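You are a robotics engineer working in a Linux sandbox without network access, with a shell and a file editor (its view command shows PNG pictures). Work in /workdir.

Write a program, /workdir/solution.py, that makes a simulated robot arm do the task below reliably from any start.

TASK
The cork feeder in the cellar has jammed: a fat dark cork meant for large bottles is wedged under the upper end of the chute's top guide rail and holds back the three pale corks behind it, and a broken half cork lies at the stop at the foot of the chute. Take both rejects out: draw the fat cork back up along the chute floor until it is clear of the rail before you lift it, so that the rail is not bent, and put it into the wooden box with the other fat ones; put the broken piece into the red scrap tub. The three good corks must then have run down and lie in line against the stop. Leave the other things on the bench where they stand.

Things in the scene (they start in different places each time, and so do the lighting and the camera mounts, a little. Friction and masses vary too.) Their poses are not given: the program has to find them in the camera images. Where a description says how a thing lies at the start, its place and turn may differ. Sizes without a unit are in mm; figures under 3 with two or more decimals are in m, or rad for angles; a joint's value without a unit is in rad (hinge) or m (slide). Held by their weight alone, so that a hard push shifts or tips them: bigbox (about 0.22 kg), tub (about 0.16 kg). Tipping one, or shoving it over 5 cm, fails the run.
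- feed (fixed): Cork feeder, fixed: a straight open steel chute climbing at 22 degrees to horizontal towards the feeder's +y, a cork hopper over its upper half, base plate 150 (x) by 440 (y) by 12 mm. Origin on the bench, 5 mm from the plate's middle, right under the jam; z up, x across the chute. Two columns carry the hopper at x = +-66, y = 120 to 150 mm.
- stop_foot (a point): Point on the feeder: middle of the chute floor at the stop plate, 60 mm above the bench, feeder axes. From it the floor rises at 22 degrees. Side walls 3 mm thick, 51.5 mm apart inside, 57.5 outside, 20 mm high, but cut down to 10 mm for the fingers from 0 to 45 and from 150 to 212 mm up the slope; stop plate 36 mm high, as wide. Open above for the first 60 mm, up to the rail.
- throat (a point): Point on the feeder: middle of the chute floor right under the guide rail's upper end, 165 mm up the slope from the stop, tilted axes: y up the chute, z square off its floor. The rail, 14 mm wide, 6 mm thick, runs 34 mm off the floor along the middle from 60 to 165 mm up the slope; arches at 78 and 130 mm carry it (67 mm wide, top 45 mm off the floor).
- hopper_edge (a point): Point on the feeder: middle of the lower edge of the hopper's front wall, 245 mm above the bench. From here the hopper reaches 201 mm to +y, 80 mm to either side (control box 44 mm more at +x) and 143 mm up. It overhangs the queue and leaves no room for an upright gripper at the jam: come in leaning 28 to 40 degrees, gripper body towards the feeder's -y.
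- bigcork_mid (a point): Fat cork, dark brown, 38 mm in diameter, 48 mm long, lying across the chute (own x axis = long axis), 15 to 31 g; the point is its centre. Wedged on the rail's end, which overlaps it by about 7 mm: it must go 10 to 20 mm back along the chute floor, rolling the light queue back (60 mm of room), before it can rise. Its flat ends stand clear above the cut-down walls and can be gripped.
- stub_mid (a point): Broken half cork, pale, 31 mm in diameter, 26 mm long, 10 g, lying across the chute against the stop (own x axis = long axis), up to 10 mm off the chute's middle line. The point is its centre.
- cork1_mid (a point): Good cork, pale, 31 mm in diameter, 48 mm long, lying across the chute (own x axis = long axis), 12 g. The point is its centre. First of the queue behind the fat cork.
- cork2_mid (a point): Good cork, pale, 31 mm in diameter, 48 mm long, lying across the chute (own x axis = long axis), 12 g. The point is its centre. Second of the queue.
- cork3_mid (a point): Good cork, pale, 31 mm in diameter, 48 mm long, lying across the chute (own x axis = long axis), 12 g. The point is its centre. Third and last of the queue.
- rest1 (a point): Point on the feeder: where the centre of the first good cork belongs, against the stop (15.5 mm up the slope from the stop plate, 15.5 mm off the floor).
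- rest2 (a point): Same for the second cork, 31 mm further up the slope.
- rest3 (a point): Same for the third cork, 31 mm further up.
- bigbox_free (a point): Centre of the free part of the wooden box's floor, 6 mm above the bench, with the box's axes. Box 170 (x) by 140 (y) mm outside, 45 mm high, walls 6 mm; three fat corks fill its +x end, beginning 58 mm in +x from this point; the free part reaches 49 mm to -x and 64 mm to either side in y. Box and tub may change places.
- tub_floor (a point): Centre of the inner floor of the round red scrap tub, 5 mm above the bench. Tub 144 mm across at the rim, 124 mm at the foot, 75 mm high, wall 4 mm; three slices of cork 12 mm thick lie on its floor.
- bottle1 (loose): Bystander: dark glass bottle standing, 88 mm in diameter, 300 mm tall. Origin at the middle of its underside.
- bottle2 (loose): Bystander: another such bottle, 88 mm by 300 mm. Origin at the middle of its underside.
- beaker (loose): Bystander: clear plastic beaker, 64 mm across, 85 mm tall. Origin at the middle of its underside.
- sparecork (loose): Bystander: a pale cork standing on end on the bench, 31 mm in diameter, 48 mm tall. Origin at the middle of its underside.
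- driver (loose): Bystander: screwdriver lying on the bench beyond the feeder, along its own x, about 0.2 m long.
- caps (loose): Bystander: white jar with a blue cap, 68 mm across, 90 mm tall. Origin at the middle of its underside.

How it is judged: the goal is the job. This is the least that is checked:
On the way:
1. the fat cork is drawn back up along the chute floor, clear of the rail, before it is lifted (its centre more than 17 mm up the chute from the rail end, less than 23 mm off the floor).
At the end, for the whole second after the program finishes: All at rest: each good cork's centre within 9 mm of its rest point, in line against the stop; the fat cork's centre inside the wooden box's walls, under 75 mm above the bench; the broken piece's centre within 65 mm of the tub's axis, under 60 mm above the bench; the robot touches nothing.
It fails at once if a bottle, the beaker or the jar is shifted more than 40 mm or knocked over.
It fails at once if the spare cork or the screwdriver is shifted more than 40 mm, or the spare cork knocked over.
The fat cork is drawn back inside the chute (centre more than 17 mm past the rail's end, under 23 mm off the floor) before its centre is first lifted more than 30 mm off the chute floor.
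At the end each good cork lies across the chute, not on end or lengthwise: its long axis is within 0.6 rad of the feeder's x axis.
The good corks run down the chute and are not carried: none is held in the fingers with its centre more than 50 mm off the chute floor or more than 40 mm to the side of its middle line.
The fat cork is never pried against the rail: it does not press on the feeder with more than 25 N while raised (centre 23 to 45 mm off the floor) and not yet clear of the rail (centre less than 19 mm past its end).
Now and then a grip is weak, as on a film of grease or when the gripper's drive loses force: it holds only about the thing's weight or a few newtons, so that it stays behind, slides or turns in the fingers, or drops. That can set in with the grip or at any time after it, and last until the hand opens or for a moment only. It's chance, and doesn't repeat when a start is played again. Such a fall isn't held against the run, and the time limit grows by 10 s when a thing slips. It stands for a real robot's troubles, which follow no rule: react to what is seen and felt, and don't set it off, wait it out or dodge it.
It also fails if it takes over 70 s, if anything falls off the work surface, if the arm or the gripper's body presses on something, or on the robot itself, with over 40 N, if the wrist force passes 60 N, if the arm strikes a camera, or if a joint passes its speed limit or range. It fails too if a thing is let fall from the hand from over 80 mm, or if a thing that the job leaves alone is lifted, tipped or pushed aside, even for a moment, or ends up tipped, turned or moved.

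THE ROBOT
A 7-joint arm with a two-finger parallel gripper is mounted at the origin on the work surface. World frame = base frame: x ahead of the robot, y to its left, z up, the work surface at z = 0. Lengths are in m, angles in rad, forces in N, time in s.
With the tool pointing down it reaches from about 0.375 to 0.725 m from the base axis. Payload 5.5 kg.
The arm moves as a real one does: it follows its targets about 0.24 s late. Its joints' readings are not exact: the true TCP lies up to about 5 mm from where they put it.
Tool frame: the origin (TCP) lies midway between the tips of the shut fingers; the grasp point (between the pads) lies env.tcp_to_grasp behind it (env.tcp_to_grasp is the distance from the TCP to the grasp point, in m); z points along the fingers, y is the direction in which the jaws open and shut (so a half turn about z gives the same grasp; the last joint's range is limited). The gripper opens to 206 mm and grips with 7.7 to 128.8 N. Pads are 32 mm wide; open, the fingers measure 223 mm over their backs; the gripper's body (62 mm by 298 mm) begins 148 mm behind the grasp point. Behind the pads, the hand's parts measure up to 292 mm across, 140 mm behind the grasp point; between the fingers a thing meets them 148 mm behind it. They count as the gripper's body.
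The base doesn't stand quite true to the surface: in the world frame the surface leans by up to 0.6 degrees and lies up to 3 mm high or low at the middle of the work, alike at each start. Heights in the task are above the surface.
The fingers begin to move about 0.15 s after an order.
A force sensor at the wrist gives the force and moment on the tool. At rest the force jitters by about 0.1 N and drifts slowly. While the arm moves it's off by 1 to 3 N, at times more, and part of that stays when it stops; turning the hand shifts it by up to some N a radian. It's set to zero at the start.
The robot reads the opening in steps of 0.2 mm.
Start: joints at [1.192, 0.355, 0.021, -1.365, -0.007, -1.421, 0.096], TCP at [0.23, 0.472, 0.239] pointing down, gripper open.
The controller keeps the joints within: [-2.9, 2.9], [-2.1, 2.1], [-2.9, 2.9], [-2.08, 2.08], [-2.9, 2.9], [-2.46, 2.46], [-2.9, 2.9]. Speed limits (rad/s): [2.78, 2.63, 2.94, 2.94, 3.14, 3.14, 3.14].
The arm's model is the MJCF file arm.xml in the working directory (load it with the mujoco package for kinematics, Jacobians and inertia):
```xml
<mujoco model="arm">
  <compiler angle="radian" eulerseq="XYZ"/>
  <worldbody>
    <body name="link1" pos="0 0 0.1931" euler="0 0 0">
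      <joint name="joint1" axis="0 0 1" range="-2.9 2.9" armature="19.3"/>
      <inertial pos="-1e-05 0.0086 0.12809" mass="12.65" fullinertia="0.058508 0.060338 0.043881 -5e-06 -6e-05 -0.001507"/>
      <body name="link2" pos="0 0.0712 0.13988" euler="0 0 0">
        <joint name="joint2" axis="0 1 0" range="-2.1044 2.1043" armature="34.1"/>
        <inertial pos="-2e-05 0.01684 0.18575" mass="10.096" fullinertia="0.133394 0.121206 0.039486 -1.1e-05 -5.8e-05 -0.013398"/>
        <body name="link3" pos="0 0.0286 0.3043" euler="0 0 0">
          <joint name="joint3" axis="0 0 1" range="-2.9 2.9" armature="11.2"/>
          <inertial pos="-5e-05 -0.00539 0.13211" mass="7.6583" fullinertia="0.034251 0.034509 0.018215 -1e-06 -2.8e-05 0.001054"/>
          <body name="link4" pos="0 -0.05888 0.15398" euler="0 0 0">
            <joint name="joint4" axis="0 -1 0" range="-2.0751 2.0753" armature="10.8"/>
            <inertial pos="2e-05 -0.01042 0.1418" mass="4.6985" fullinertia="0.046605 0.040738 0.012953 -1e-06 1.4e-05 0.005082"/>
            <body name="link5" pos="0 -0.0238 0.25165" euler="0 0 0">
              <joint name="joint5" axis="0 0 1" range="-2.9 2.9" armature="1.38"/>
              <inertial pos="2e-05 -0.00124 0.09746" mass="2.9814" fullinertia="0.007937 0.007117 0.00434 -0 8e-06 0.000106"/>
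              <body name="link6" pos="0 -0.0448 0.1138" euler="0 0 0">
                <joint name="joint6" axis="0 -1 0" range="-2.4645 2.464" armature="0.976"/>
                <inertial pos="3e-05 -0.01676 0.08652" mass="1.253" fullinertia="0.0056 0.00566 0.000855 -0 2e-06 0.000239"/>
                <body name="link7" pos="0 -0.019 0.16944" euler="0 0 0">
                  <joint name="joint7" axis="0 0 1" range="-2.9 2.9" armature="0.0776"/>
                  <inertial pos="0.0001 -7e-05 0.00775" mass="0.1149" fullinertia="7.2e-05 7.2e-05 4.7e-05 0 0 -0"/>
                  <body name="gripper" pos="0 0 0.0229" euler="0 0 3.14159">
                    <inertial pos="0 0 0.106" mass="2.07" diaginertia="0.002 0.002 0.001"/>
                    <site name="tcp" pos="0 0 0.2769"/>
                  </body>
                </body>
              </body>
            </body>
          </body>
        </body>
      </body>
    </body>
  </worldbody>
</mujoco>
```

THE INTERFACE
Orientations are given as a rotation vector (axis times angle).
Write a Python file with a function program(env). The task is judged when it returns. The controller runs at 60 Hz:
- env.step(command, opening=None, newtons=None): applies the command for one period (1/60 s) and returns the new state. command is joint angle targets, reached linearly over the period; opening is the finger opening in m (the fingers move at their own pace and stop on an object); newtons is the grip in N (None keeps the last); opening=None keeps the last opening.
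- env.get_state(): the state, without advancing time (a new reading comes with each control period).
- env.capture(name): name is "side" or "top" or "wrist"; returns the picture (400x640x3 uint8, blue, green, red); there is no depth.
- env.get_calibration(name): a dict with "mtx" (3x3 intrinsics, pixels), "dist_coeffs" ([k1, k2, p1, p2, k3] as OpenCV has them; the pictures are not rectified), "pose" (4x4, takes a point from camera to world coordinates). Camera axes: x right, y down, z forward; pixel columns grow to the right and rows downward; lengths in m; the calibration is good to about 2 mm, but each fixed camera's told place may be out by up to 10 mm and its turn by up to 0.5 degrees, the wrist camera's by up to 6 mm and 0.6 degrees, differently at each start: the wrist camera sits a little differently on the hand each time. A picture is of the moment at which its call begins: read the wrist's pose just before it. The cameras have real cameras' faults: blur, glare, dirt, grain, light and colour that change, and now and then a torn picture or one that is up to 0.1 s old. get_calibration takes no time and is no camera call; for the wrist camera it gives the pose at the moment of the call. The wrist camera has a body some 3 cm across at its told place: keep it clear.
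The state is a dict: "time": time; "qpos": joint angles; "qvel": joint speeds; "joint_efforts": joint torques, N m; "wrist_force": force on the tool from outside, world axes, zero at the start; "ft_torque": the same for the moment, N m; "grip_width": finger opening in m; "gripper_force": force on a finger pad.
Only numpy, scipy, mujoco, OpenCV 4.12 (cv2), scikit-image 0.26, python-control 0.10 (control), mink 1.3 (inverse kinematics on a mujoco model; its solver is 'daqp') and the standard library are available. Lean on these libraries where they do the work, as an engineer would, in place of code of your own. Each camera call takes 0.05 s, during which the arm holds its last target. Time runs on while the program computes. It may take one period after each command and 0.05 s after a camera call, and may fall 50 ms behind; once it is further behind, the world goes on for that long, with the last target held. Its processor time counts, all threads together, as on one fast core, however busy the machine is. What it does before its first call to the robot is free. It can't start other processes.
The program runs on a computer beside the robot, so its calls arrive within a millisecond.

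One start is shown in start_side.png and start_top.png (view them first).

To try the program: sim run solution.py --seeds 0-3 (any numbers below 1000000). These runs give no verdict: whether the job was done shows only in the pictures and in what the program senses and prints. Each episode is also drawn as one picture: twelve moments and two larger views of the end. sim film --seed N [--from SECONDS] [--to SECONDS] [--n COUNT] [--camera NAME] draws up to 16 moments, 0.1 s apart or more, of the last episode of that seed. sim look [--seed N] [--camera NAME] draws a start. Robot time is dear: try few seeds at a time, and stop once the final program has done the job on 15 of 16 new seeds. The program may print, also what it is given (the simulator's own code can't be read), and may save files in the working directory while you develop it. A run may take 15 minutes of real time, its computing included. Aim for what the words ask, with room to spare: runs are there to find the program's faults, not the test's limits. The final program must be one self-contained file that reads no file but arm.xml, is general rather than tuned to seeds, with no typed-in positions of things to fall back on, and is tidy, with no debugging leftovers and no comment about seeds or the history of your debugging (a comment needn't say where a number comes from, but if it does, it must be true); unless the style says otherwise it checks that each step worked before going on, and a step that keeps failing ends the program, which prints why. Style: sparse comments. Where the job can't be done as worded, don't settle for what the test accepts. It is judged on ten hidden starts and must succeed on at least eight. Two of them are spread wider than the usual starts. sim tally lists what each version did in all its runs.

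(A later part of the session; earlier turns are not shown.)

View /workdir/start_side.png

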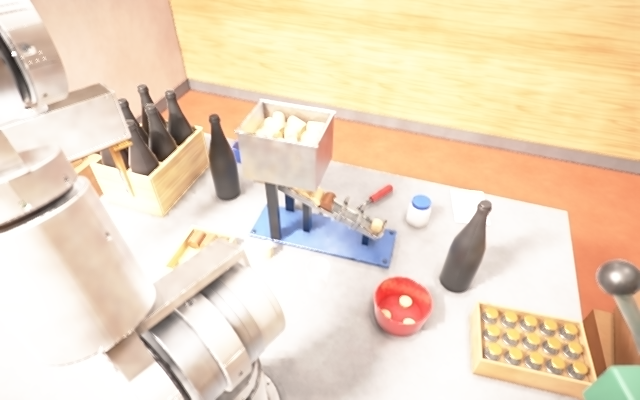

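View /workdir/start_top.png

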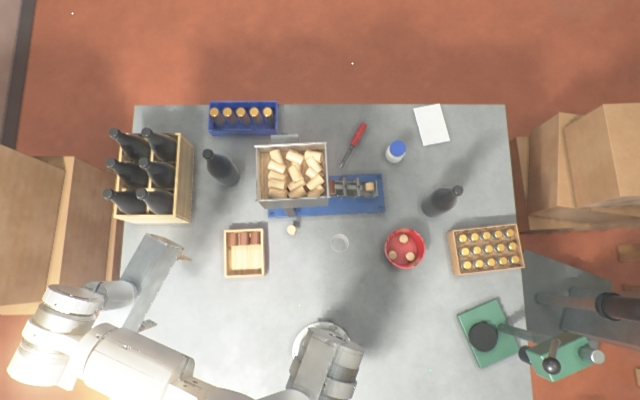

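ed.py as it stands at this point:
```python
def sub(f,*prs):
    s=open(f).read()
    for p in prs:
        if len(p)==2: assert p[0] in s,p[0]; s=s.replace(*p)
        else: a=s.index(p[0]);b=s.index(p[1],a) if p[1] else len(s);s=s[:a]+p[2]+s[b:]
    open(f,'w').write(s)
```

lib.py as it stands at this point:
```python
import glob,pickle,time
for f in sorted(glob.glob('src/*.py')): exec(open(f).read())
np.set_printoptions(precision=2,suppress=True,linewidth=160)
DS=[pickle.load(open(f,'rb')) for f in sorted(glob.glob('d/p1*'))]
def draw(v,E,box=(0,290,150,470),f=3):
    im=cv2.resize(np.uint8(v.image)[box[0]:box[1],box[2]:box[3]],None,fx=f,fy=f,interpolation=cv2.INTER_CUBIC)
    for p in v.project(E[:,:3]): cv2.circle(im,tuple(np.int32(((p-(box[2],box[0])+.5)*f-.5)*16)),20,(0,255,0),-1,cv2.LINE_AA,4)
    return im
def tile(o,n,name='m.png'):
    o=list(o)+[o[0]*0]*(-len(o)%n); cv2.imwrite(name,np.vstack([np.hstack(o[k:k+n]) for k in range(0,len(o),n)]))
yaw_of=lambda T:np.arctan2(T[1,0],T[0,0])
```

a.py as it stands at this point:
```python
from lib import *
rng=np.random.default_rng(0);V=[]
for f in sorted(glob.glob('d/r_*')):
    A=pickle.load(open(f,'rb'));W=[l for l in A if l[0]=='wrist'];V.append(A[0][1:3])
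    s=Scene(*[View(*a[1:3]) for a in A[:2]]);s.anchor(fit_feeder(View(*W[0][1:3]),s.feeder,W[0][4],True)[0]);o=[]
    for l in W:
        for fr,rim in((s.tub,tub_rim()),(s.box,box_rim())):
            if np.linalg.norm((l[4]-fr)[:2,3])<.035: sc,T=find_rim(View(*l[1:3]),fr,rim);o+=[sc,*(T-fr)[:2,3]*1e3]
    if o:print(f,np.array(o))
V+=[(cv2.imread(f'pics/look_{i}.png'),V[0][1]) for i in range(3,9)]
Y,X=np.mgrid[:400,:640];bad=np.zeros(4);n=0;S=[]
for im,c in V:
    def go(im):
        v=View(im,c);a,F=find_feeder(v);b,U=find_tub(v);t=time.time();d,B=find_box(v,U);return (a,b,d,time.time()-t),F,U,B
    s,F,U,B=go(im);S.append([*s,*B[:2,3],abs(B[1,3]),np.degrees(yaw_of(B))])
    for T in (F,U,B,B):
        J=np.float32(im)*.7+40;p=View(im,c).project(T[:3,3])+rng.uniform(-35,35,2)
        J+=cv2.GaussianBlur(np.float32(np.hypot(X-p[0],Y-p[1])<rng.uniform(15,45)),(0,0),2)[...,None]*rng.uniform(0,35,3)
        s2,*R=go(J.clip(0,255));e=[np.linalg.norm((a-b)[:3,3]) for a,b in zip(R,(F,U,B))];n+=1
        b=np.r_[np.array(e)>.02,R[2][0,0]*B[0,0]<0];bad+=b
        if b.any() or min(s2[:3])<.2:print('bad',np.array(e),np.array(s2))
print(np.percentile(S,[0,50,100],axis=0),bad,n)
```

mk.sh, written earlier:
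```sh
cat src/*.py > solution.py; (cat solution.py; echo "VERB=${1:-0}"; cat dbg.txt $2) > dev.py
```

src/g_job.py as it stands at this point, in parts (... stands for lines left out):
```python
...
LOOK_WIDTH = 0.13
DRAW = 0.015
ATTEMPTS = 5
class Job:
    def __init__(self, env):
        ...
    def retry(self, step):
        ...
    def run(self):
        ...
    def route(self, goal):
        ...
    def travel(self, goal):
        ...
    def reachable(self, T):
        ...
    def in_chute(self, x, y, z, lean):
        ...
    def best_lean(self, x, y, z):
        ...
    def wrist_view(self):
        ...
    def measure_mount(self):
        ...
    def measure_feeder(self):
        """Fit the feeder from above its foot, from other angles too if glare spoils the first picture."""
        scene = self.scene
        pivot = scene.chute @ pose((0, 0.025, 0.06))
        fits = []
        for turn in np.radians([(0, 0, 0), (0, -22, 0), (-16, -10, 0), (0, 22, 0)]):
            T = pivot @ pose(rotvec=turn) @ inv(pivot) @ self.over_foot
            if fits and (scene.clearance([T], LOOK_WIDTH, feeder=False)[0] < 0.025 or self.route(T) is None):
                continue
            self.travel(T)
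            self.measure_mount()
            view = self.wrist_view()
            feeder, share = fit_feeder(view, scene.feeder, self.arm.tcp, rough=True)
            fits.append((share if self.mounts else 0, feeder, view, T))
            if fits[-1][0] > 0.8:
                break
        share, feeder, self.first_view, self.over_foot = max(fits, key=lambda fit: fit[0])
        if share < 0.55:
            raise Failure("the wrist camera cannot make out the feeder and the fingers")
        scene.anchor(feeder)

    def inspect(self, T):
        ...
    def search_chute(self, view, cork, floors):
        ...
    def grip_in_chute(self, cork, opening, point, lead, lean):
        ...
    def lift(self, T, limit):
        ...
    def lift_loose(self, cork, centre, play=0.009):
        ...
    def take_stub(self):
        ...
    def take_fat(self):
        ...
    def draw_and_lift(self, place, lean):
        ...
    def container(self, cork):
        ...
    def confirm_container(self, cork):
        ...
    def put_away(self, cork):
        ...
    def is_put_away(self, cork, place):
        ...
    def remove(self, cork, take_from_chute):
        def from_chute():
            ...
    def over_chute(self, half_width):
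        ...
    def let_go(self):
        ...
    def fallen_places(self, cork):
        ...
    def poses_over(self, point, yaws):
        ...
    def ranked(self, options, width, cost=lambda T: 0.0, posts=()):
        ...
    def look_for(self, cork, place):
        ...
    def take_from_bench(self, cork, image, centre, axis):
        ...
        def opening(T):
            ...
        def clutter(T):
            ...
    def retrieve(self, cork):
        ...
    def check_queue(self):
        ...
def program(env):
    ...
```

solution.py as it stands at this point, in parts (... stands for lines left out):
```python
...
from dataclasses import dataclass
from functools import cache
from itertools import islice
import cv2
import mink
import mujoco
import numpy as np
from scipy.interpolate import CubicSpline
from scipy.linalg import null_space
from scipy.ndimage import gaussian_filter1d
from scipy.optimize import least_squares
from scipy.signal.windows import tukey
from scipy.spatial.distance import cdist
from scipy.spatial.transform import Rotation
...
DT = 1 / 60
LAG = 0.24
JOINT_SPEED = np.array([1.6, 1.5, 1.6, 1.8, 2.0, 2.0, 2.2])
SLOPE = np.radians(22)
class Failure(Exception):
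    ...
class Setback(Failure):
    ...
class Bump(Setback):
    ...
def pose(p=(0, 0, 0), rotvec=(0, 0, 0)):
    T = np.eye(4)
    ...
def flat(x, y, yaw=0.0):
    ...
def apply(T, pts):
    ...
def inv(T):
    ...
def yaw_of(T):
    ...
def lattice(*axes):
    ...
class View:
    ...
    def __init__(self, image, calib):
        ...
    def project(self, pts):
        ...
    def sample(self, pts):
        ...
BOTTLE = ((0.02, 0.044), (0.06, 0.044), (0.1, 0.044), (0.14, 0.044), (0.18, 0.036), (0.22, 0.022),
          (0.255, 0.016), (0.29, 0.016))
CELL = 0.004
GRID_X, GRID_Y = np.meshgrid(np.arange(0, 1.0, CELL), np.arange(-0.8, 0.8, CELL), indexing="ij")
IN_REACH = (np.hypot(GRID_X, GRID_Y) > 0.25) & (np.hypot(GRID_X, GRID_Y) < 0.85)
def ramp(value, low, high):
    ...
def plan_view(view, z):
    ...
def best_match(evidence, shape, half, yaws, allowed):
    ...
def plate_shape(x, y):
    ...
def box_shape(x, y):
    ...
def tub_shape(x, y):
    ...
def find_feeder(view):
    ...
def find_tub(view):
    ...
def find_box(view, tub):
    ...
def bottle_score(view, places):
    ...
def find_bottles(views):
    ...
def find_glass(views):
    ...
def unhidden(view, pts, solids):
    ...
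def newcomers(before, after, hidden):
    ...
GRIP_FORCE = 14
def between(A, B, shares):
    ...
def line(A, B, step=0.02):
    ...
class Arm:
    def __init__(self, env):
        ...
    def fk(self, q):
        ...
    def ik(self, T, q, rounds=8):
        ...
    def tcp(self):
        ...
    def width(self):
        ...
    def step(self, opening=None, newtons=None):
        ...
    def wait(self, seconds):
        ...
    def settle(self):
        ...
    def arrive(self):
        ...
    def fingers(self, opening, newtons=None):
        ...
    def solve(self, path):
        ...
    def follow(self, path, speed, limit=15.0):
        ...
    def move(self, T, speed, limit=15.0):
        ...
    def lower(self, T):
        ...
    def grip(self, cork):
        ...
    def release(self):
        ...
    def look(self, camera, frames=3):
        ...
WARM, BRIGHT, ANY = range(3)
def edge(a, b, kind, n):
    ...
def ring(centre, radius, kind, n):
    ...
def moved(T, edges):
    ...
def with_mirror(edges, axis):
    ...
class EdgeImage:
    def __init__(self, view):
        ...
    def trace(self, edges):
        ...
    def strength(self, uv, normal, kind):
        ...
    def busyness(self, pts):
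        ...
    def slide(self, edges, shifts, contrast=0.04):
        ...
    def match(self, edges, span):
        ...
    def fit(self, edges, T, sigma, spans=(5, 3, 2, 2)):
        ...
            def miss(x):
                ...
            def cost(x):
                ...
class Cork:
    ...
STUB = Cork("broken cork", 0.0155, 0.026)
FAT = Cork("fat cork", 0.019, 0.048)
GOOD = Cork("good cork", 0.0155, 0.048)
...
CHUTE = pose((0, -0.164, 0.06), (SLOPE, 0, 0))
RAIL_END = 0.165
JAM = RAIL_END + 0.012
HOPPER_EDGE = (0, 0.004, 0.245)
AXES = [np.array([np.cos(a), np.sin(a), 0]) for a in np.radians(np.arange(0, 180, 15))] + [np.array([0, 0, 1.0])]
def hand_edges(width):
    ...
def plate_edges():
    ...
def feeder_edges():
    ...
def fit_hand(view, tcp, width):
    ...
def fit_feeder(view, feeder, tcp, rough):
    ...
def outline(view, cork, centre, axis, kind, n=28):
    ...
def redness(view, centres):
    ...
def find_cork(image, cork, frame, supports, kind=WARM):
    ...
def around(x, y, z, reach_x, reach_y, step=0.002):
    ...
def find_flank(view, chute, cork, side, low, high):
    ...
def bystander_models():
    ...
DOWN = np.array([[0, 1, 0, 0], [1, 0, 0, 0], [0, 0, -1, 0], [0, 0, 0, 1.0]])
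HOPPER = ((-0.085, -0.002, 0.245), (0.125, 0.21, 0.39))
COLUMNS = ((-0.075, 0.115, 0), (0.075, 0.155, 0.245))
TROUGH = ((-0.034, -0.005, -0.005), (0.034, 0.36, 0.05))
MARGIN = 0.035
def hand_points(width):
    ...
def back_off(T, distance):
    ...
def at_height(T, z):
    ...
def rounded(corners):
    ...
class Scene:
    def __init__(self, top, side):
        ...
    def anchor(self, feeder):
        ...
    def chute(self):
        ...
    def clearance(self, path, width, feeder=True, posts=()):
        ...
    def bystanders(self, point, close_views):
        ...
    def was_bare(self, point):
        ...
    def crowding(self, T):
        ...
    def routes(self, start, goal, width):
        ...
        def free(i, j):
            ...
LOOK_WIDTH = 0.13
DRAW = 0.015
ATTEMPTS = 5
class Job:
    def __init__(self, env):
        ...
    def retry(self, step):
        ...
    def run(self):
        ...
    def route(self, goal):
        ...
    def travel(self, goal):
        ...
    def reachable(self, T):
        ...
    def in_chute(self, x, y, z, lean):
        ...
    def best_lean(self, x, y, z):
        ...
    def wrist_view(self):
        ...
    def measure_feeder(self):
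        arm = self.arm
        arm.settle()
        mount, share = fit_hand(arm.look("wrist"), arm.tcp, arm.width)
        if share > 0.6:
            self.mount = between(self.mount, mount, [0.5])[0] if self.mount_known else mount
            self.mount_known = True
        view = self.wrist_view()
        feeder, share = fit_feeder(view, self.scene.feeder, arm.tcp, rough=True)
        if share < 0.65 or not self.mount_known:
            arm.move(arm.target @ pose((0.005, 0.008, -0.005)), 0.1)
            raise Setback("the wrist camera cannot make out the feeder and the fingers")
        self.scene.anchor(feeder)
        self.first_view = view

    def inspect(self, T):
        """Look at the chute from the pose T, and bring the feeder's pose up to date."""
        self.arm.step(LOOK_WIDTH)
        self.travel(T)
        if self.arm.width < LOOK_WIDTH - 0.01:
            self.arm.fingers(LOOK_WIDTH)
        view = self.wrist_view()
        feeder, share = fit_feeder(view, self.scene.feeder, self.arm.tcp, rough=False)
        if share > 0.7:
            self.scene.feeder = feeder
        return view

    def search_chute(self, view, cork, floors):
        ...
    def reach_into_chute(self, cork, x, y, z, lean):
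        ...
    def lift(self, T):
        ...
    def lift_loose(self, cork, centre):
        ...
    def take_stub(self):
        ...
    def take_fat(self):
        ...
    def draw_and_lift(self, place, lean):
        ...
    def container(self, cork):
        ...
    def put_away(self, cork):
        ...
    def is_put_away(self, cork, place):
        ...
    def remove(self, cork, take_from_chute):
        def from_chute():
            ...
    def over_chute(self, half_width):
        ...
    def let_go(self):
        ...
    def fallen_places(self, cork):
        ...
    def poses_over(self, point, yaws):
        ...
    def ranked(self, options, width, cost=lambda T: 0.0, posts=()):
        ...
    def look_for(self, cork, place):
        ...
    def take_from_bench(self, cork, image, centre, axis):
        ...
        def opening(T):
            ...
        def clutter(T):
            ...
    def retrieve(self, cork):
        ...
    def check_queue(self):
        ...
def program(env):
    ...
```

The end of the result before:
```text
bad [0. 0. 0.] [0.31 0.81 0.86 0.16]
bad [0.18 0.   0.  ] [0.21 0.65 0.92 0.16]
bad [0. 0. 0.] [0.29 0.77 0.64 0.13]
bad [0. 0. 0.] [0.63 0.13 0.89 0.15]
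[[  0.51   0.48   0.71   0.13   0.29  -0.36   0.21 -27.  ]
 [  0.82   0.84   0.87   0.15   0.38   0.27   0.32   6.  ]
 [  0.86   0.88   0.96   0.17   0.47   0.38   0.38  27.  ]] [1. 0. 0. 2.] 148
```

```bash
cd /workdir; sh mk.sh 0; for s in 202 211 214; do sim run dev.py --seeds $s-$s; done
```

```text
seed 202: ran (47.3 s, 1.1 s of it while the program computed)
  peaks (forces smoothed over 0.04 s; joint_speed as a share of its limit): {'wrist_N': 3.12, 'joint_speed': 0.41}
  printed:
    hand 0.95; hand 0.94; fit 0.98 z -4.5; feeder 642_-28 tub [ 0.432 -0.268 -0.007] box [ 0.419  0.239 -0.007] [[0.57, -0.4], [0.68, 0.38]]
    fit 0.98 z -4.5; find 0.84 [-0.008  0.016  0.016] [1. 0. 0.];  11.1 grip 25.9 14.0 [-0.2  0.1 -0.2]
    rim 0.99 [ 0. -2.]; find 0.92 [ 0.002 -0.004  0.016] [1. 0. 0.]; fit 1.00 z -4.2; flank [0.176  0.2108]
     28.0 grip 47.8 14.0 [-0.2 -0.1 -0.5]
    flank [0.19   0.2512]
    rim 0.51 [4. 8.]; find 0.89 [ 0.004 -0.01   0.019] [1.  0.3 0. ]; fit 0.98 z -4.1; flank [0.015  0.3728]
    flank [0.077  0.6449]
    done: both rejects are put away and the good corks lie against the stop
seed 202 drawn, picture: /workdir/pics/film_76_202.png
1 run
seed 211: ran (46.13 s, 1.17 s of it while the program computed)
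  peaks (forces smoothed over 0.04 s; joint_speed as a share of its limit): {'wrist_N': 3.71, 'joint_speed': 0.42}
  printed:
    hand 0.78; hand 0.98; fit 1.00 z -5.4; feeder 581_46 tub [ 0.535 -0.335 -0.005] box [ 0.422  0.384 -0.008] [[0.62, -0.45], [0.62, 0.35]]
    fit 1.00 z -5.5; find 0.97 [-0.008  0.016  0.016] [1. 0. 0.];  10.4 grip 25.9 14.0 [-0. -0. -0.]
    rim 0.99 [ 0. -2.]; find 0.95 [ 0.002 -0.006  0.016] [0.9 0.5 0. ]; fit 0.97 z -5.4; flank [0.177  0.4674]
     26.9 grip 47.8 14.0 [-0.1 -0.3 -0.6]
    flank [0.191  0.4199]
    rim 0.95 [-6.  8.]; find 0.89 [-0.002  0.002  0.019] [0.7 0.7 0. ]; fit 1.00 z -5.6; flank [0.016  0.6298]
    flank [0.077 0.679]
    done: both rejects are put away and the good corks lie against the stop
seed 211 drawn, picture: /workdir/pics/film_77_211.png
1 run
seed 214: ran (56.87 s, 2.0 s of it while the program computed)
  peaks (forces smoothed over 0.04 s; joint_speed as a share of its limit): {'wrist_N': 3.7, 'joint_speed': 0.43}
  printed:
    hand 0.82; hand 0.91; fit 0.68 z -5.5; hand 0.93; fit 0.72 z -2.5; hand 0.93; fit 0.46 z -4.5; feeder 647_-101 tub [ 0.359 -0.243 -0.007] box [ 0.436  0.273 -0.003] [[0.55, -0.39], [0.67, 0.36]]
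    fit 0.73 z -2.4; find 0.39 [0.003 0.012 0.016] [-0.3  1.   0. ]; find 0.34 [-0.003  0.102  0.056] [0. 1. 0.];  18.0 grip 25.9 14.0 [ 0.  -0.4 -0.2]
    rim 0.96 [ 2. -2.]; find 0.91 [ 0.002 -0.004  0.016] [1. 0. 0.]; fit 0.52 z -2.6; flank [0.179  0.1684]
     35.0 grip 47.8 14.0 [ 0.  -1.1  0.6]
    flank [0.1935 0.2964]
    rim 0.66 [2. 2.]; find 0.68 [-0.004  0.004  0.019] [0.3 1.  0. ]; fit 0.69 z -2.8; flank [0.019  0.0055]
    fit 0.72 z -3.0; flank [0.019 0.006]
    fit 0.72 z -3.1; flank [0.0185 0.0065]
    fit 0.74 z -3.3; flank [0.019  0.0081]
    fit 0.73 z -3.4; flank [0.019  0.0087]
    stopped: the good corks do not lie in line against the stop
seed 214 drawn, picture: /workdir/pics/film_78_214.png
1 run
```

```bash
cd /workdir; python - <<'E'
from ed import sub
sub('src/g_job.py',
("        share, feeder, self.first_view","        scene.anchor",'''        (share, feeder, self.first_view, self.over_foot), *others = sorted(fits, key=lambda fit: -fit[0])
        if share < 0.55:
            raise Failure("the wrist camera cannot make out the feeder and the fingers")
        if others and others[0][0] > max(share - 0.1, 0.55):
            feeder = between(feeder, others[0][1], [0.5])[0]
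'''),("        if share > 0.7:\n            self.scene.feeder","        if share > 0.8:\n            self.scene.feeder"),
("the good corks do not lie in line","the good corks are not seen in line"))
E
sh mk.sh; awk 'length>120' solution.py; md5sum solution.py; sim run solution.py --seeds 300-315 > log2; grep -v -e printed -e drawn log2 | sed 's/(forces.*limit)//'
cat > ends.py <<'E'
import cv2,re,numpy as np,subprocess
s=open('log2').read();F=re.findall(r'picture: (\S+)',s);T=re.findall(r'seed (\d+): .*?\(([\d.]+) s',s);o=[]
for f,(n,t) in zip(F,T):
    p=subprocess.run(f'sim film --seed {n} --from {float(t)-.15:.2f} --to {t} --n 1 --camera side',shell=True,capture_output=True,text=True).stdout.split()[-1]
    sd=cv2.imread(p);print(sd.shape,end='');sd=sd[:,:int(sd.shape[0]*4/3)];sd=cv2.resize(sd,(600,450))[150:380,250:500]
    im=cv2.imread(f);t=np.hstack([im[760:990,245:355],im[810:1040,770:930],sd]);t=cv2.resize(t,None,fx=1.85,fy=1.85,interpolation=cv2.INTER_CUBIC);t=np.uint8(255*(t/255)**.8);cv2.putText(t,n,(5,25),0,.8,(0,255,255),2);o.append(t)
for j in (0,1): cv2.imwrite(f'm{j}.png',np.vstack([np.hstack(o[k:k+2]) for k in range(8*j,8*j+8,2)]))
E
python ends.py
```

View /workdir/m0.png

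View /workdir/m1.png

```text
7aeb627634c23fe119a680bbb8d0df41  solution.py
seed 300: ran (46.4 s, 1.27 s of it while the program computed)
  peaks : {'wrist_N': 4.07, 'joint_speed': 0.39}
    done: both rejects are put away and the good corks lie against the stop
seed 301: ran (48.12 s, 1.73 s of it while the program computed)
  peaks : {'wrist_N': 3.58, 'joint_speed': 0.39}
    done: both rejects are put away and the good corks lie against the stop
seed 302: ran (44.83 s, 1.08 s of it while the program computed)
  peaks : {'wrist_N': 4.69, 'joint_speed': 0.41}
    done: both rejects are put away and the good corks lie against the stop
seed 303: ran (47.83 s, 2.06 s of it while the program computed)
  peaks : {'wrist_N': 3.34, 'joint_speed': 0.51}
    done: both rejects are put away and the good corks lie against the stop
seed 304: ran (57.68 s, 1.23 s of it while the program computed)
  peaks : {'wrist_N': 3.55, 'joint_speed': 0.4}
    broken cork: it slipped from the fingers
    done: both rejects are put away and the good corks lie against the stop
seed 305: stopped at 70.00 s: out of time (70.0 s, 0.98 s of it while the program computed)
  peaks : {'wrist_N': 58.95, 'joint_speed': 0.37}
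    broken cork: the hand met something
    fat cork: the hand met something
    fat cork: the hand met something
    fat cork: the hand met something
    fat cork: the hand met something
seed 306: ran (48.28 s, 1.61 s of it while the program computed)
  peaks : {'wrist_N': 3.77, 'joint_speed': 0.39}
    done: both rejects are put away and the good corks lie against the stop
seed 307: ran (48.45 s, 2.62 s of it while the program computed)
  peaks : {'wrist_N': 3.86, 'joint_speed': 0.41}
    done: both rejects are put away and the good corks lie against the stop
seed 308: ran (48.71 s, 2.61 s of it while the program computed)
  peaks : {'wrist_N': 3.95, 'joint_speed': 0.53}
    done: both rejects are put away and the good corks lie against the stop
seed 309: ran (48.68 s, 1.36 s of it while the program computed)
  peaks : {'wrist_N': 4.11, 'joint_speed': 0.38}
    done: both rejects are put away and the good corks lie against the stop
seed 310: ran (47.13 s, 1.12 s of it while the program computed)
  peaks : {'wrist_N': 3.54, 'joint_speed': 0.39}
    done: both rejects are put away and the good corks lie against the stop
seed 311: ran (46.83 s, 1.23 s of it while the program computed)
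  peaks : {'wrist_N': 3.39, 'joint_speed': 0.42}
    done: both rejects are put away and the good corks lie against the stop
seed 312: ran (46.52 s, 1.65 s of it while the program computed)
  peaks : {'wrist_N': 4.32, 'joint_speed': 0.38}
    done: both rejects are put away and the good corks lie against the stop
seed 313: ran (46.81 s, 0.82 s of it while the program computed)
  peaks : {'wrist_N': 3.47, 'joint_speed': 0.39}
    done: both rejects are put away and the good corks lie against the stop
seed 314: ran (47.34 s, 1.41 s of it while the program computed)
  peaks : {'wrist_N': 4.46, 'joint_speed': 0.39}
    done: both rejects are put away and the good corks lie against the stop
seed 315: ran (47.18 s, 1.34 s of it while the program computed)
  peaks : {'wrist_N': 3.09, 'joint_speed': 0.42}
    done: both rejects are put away and the good corks lie against the stop
16 run
(450, 1200, 3)(450, 1200, 3)(450, 1200, 3)(450, 1200, 3)(450, 1200, 3)(450, 1200, 3)(450, 1200, 3)(450, 1200, 3)(450, 1200, 3)(450, 1200, 3)(450, 1200, 3)(450, 1200, 3)(450, 1200, 3)(450, 1200, 3)(450, 1200, 3)(450, 1200, 3)
```

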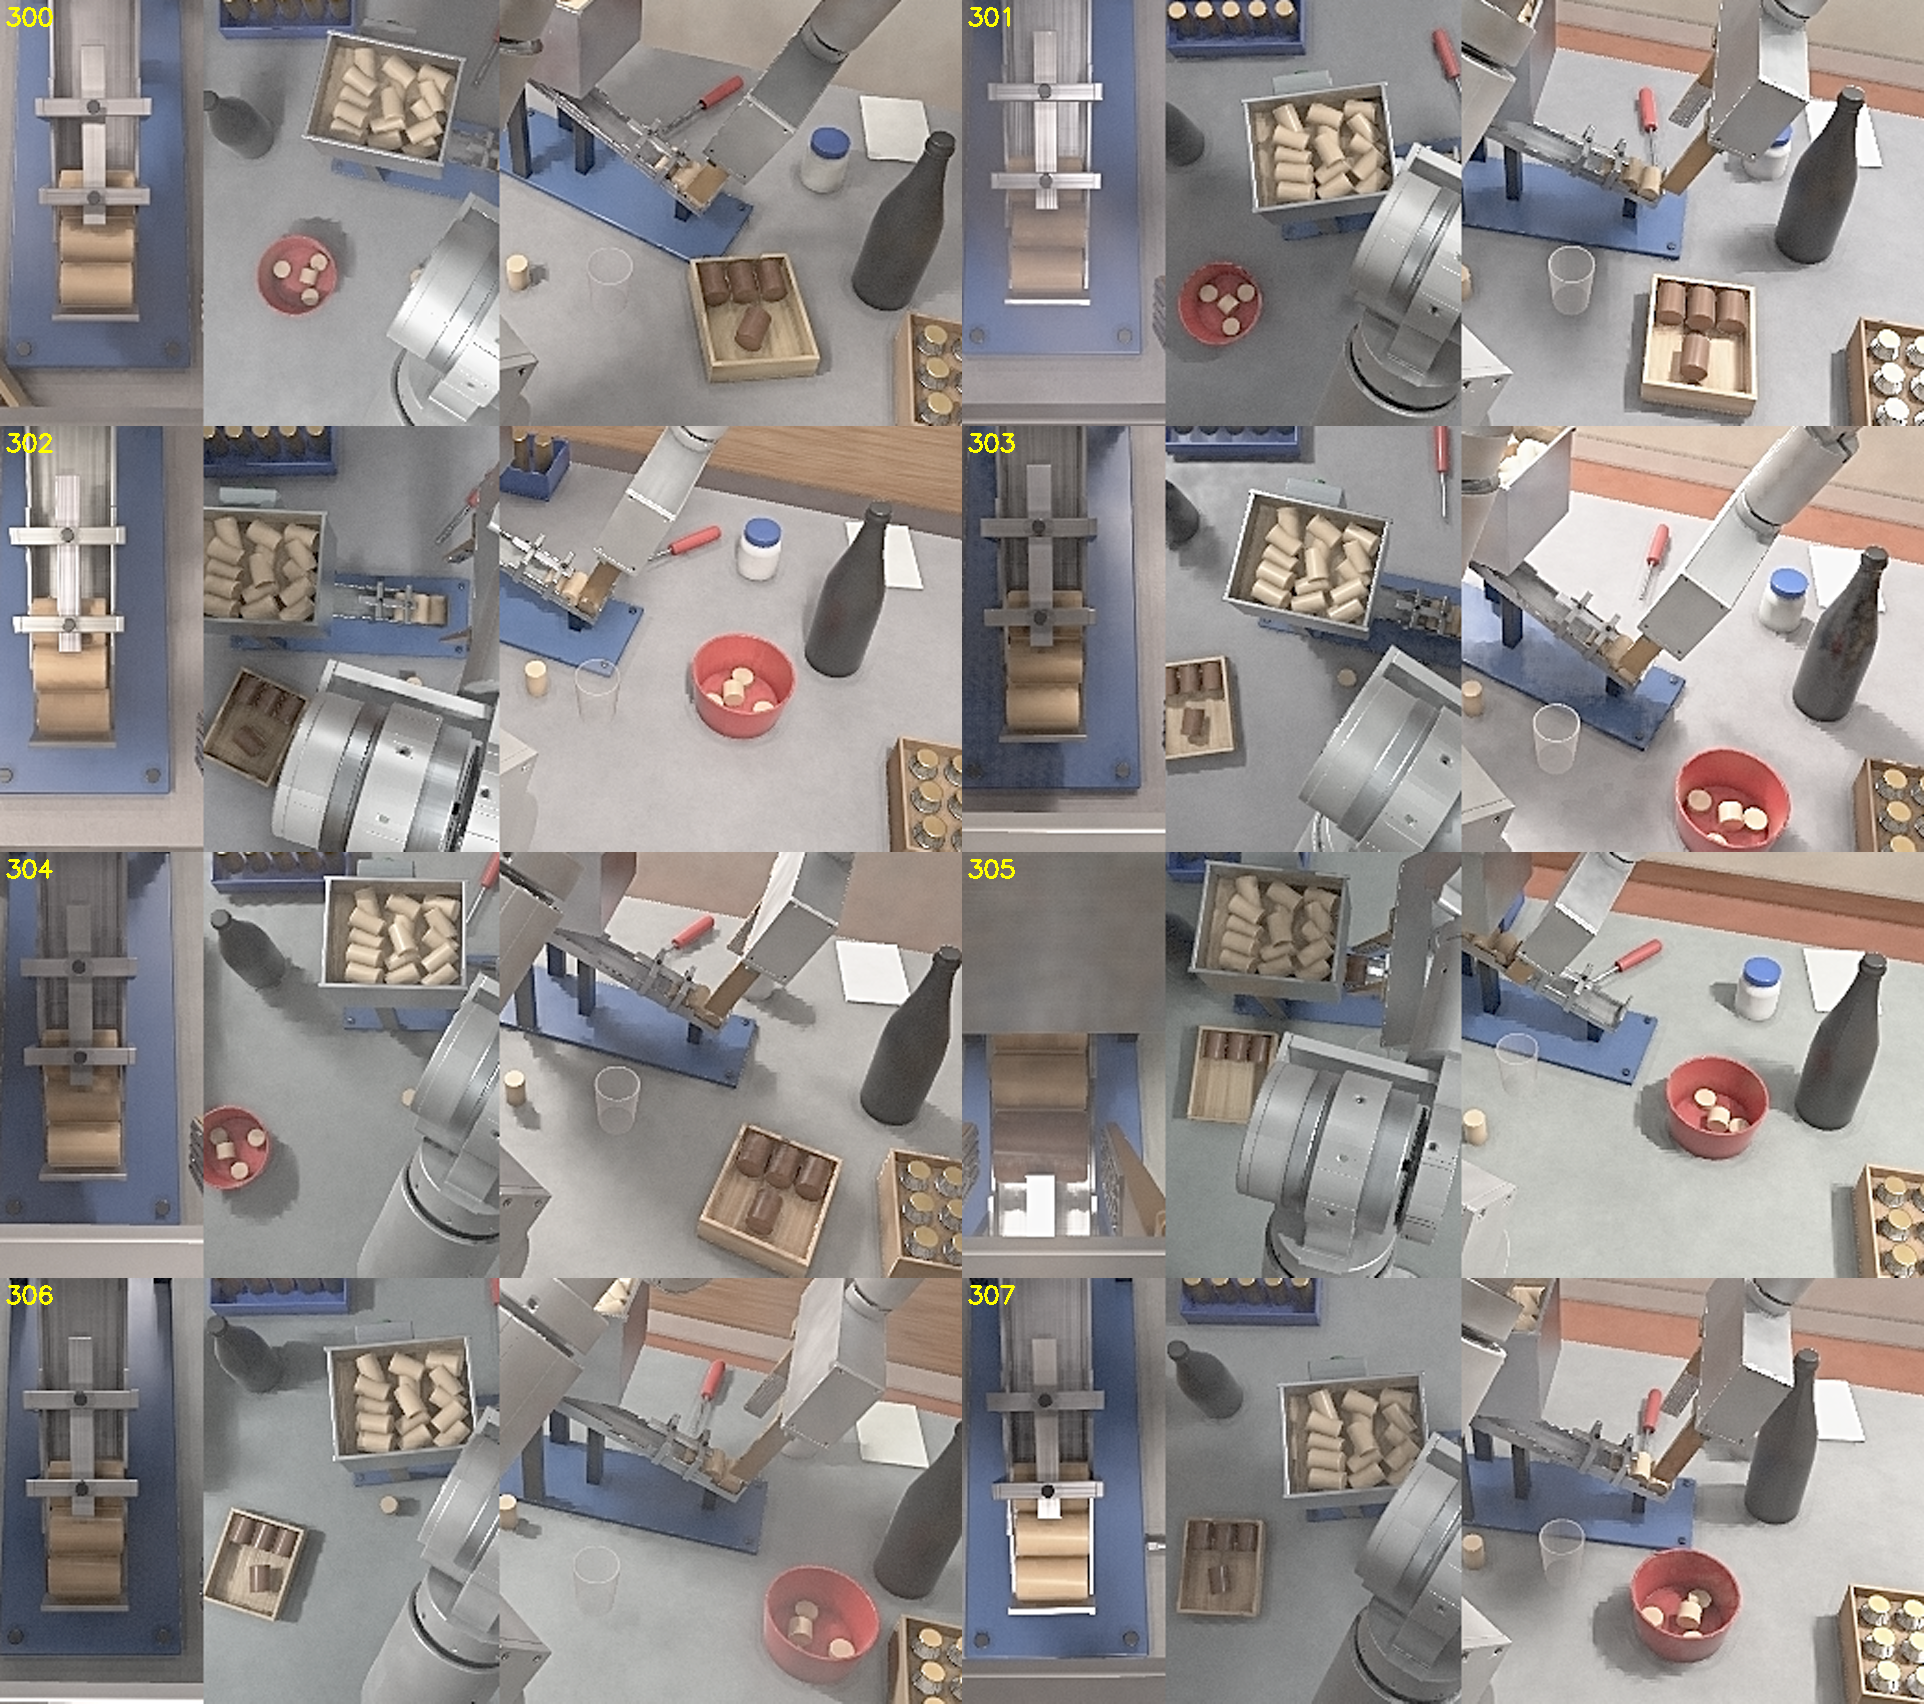

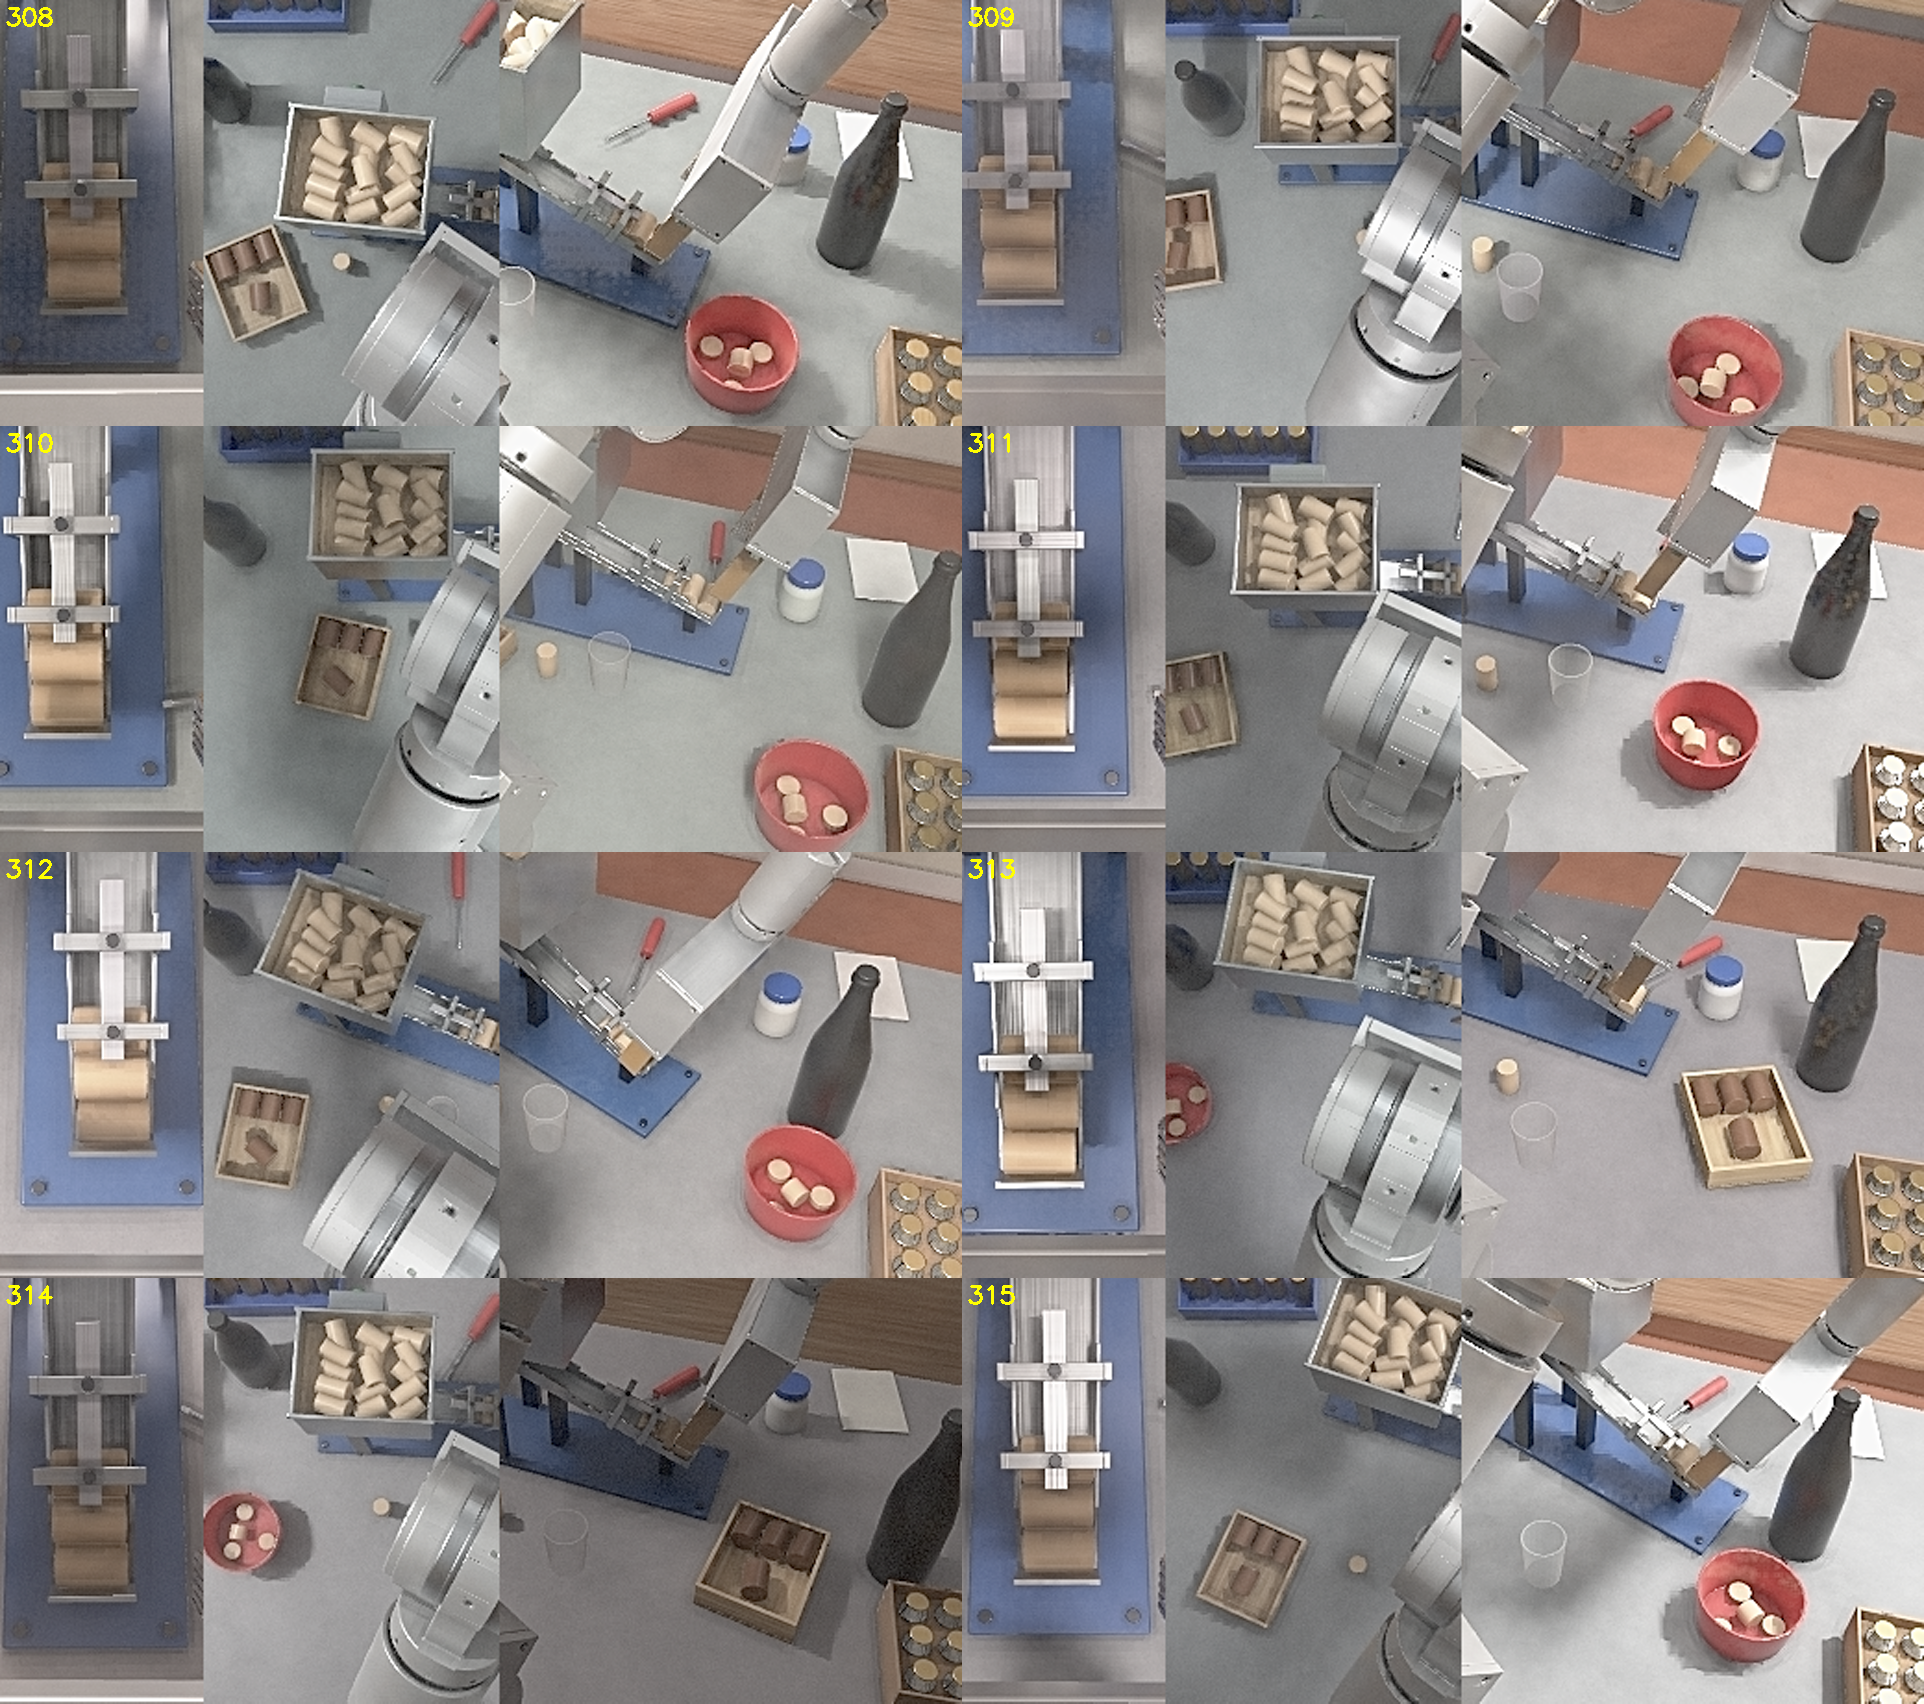

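```bash
cd /workdir; cat > a.py <<'E'
from lib import *
import subprocess
_,c,T,w=DS[0]['start'];o=[];rng=np.random.default_rng(0)
for s in (305,202,200,302):
    im=cv2.imread(subprocess.run(f'sim look --seed {s} --camera wrist',shell=True,capture_output=True,text=True).stdout.split()[-1])
    for k in range(4):
        v=View(im+rng.normal(0,2*k,im.shape),c);h,sh=fit_hand(v,T,w);print(s,h[:3,3]*1e3,np.degrees(Rotation.from_matrix(h[:3,:3]).as_rotvec()),round(sh,2))
    o.append(draw(View(im,c),moved(T@h,hand_edges(w)),(190,290,80,550),4))
tile(o[:2],1)
E
python a.py; sim film --seed 305 --from 29 --to 35 --n 16 --camera wrist | awk '{print $2}' | xargs -I{} cp {} m0.png
```

View /workdir/m.png

View /workdir/m0.png

```text
305 [ 4.03  5.38 -5.45] [-0.03 -0.5  -0.19] 0.6
305 [ 4.03  5.36 -5.45] [-0.04 -0.5  -0.19] 0.6
305 [ 4.13  5.32 -5.37] [ 0.03 -0.46 -0.17] 0.61
305 [ 4.14  4.87 -4.66] [ 0.07 -0.36 -0.24] 0.58
202 [-3.14 -3.18  0.77] [-0.14 -0.1  -0.01] 0.93
202 [-3.15 -3.15  0.8 ] [-0.12 -0.1   0.  ] 0.93
202 [-3.14 -3.13  0.85] [-0.1  -0.09  0.01] 0.92
202 [-3.15 -3.17  0.73] [-0.15 -0.11 -0.01] 0.92
200 [ 2.49 -2.84  0.28] [ 0.28  0.02 -0.45] 0.93
200 [ 2.46 -2.85  0.24] [ 0.26  0.01 -0.46] 0.93
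200 [ 2.48 -2.82  0.27] [ 0.26  0.02 -0.45] 0.93
200 [ 2.55 -2.79  0.34] [ 0.27  0.05 -0.42] 0.9
302 [-4.53 -0.21 -1.09] [-0.29 -0.23  0.26] 0.89
302 [-4.51 -0.22 -1.08] [-0.29 -0.23  0.26] 0.89
302 [-4.5  -0.23 -1.08] [-0.29 -0.22  0.25] 0.89
302 [-4.58 -0.22 -1.03] [-0.26 -0.24  0.28] 0.89
```

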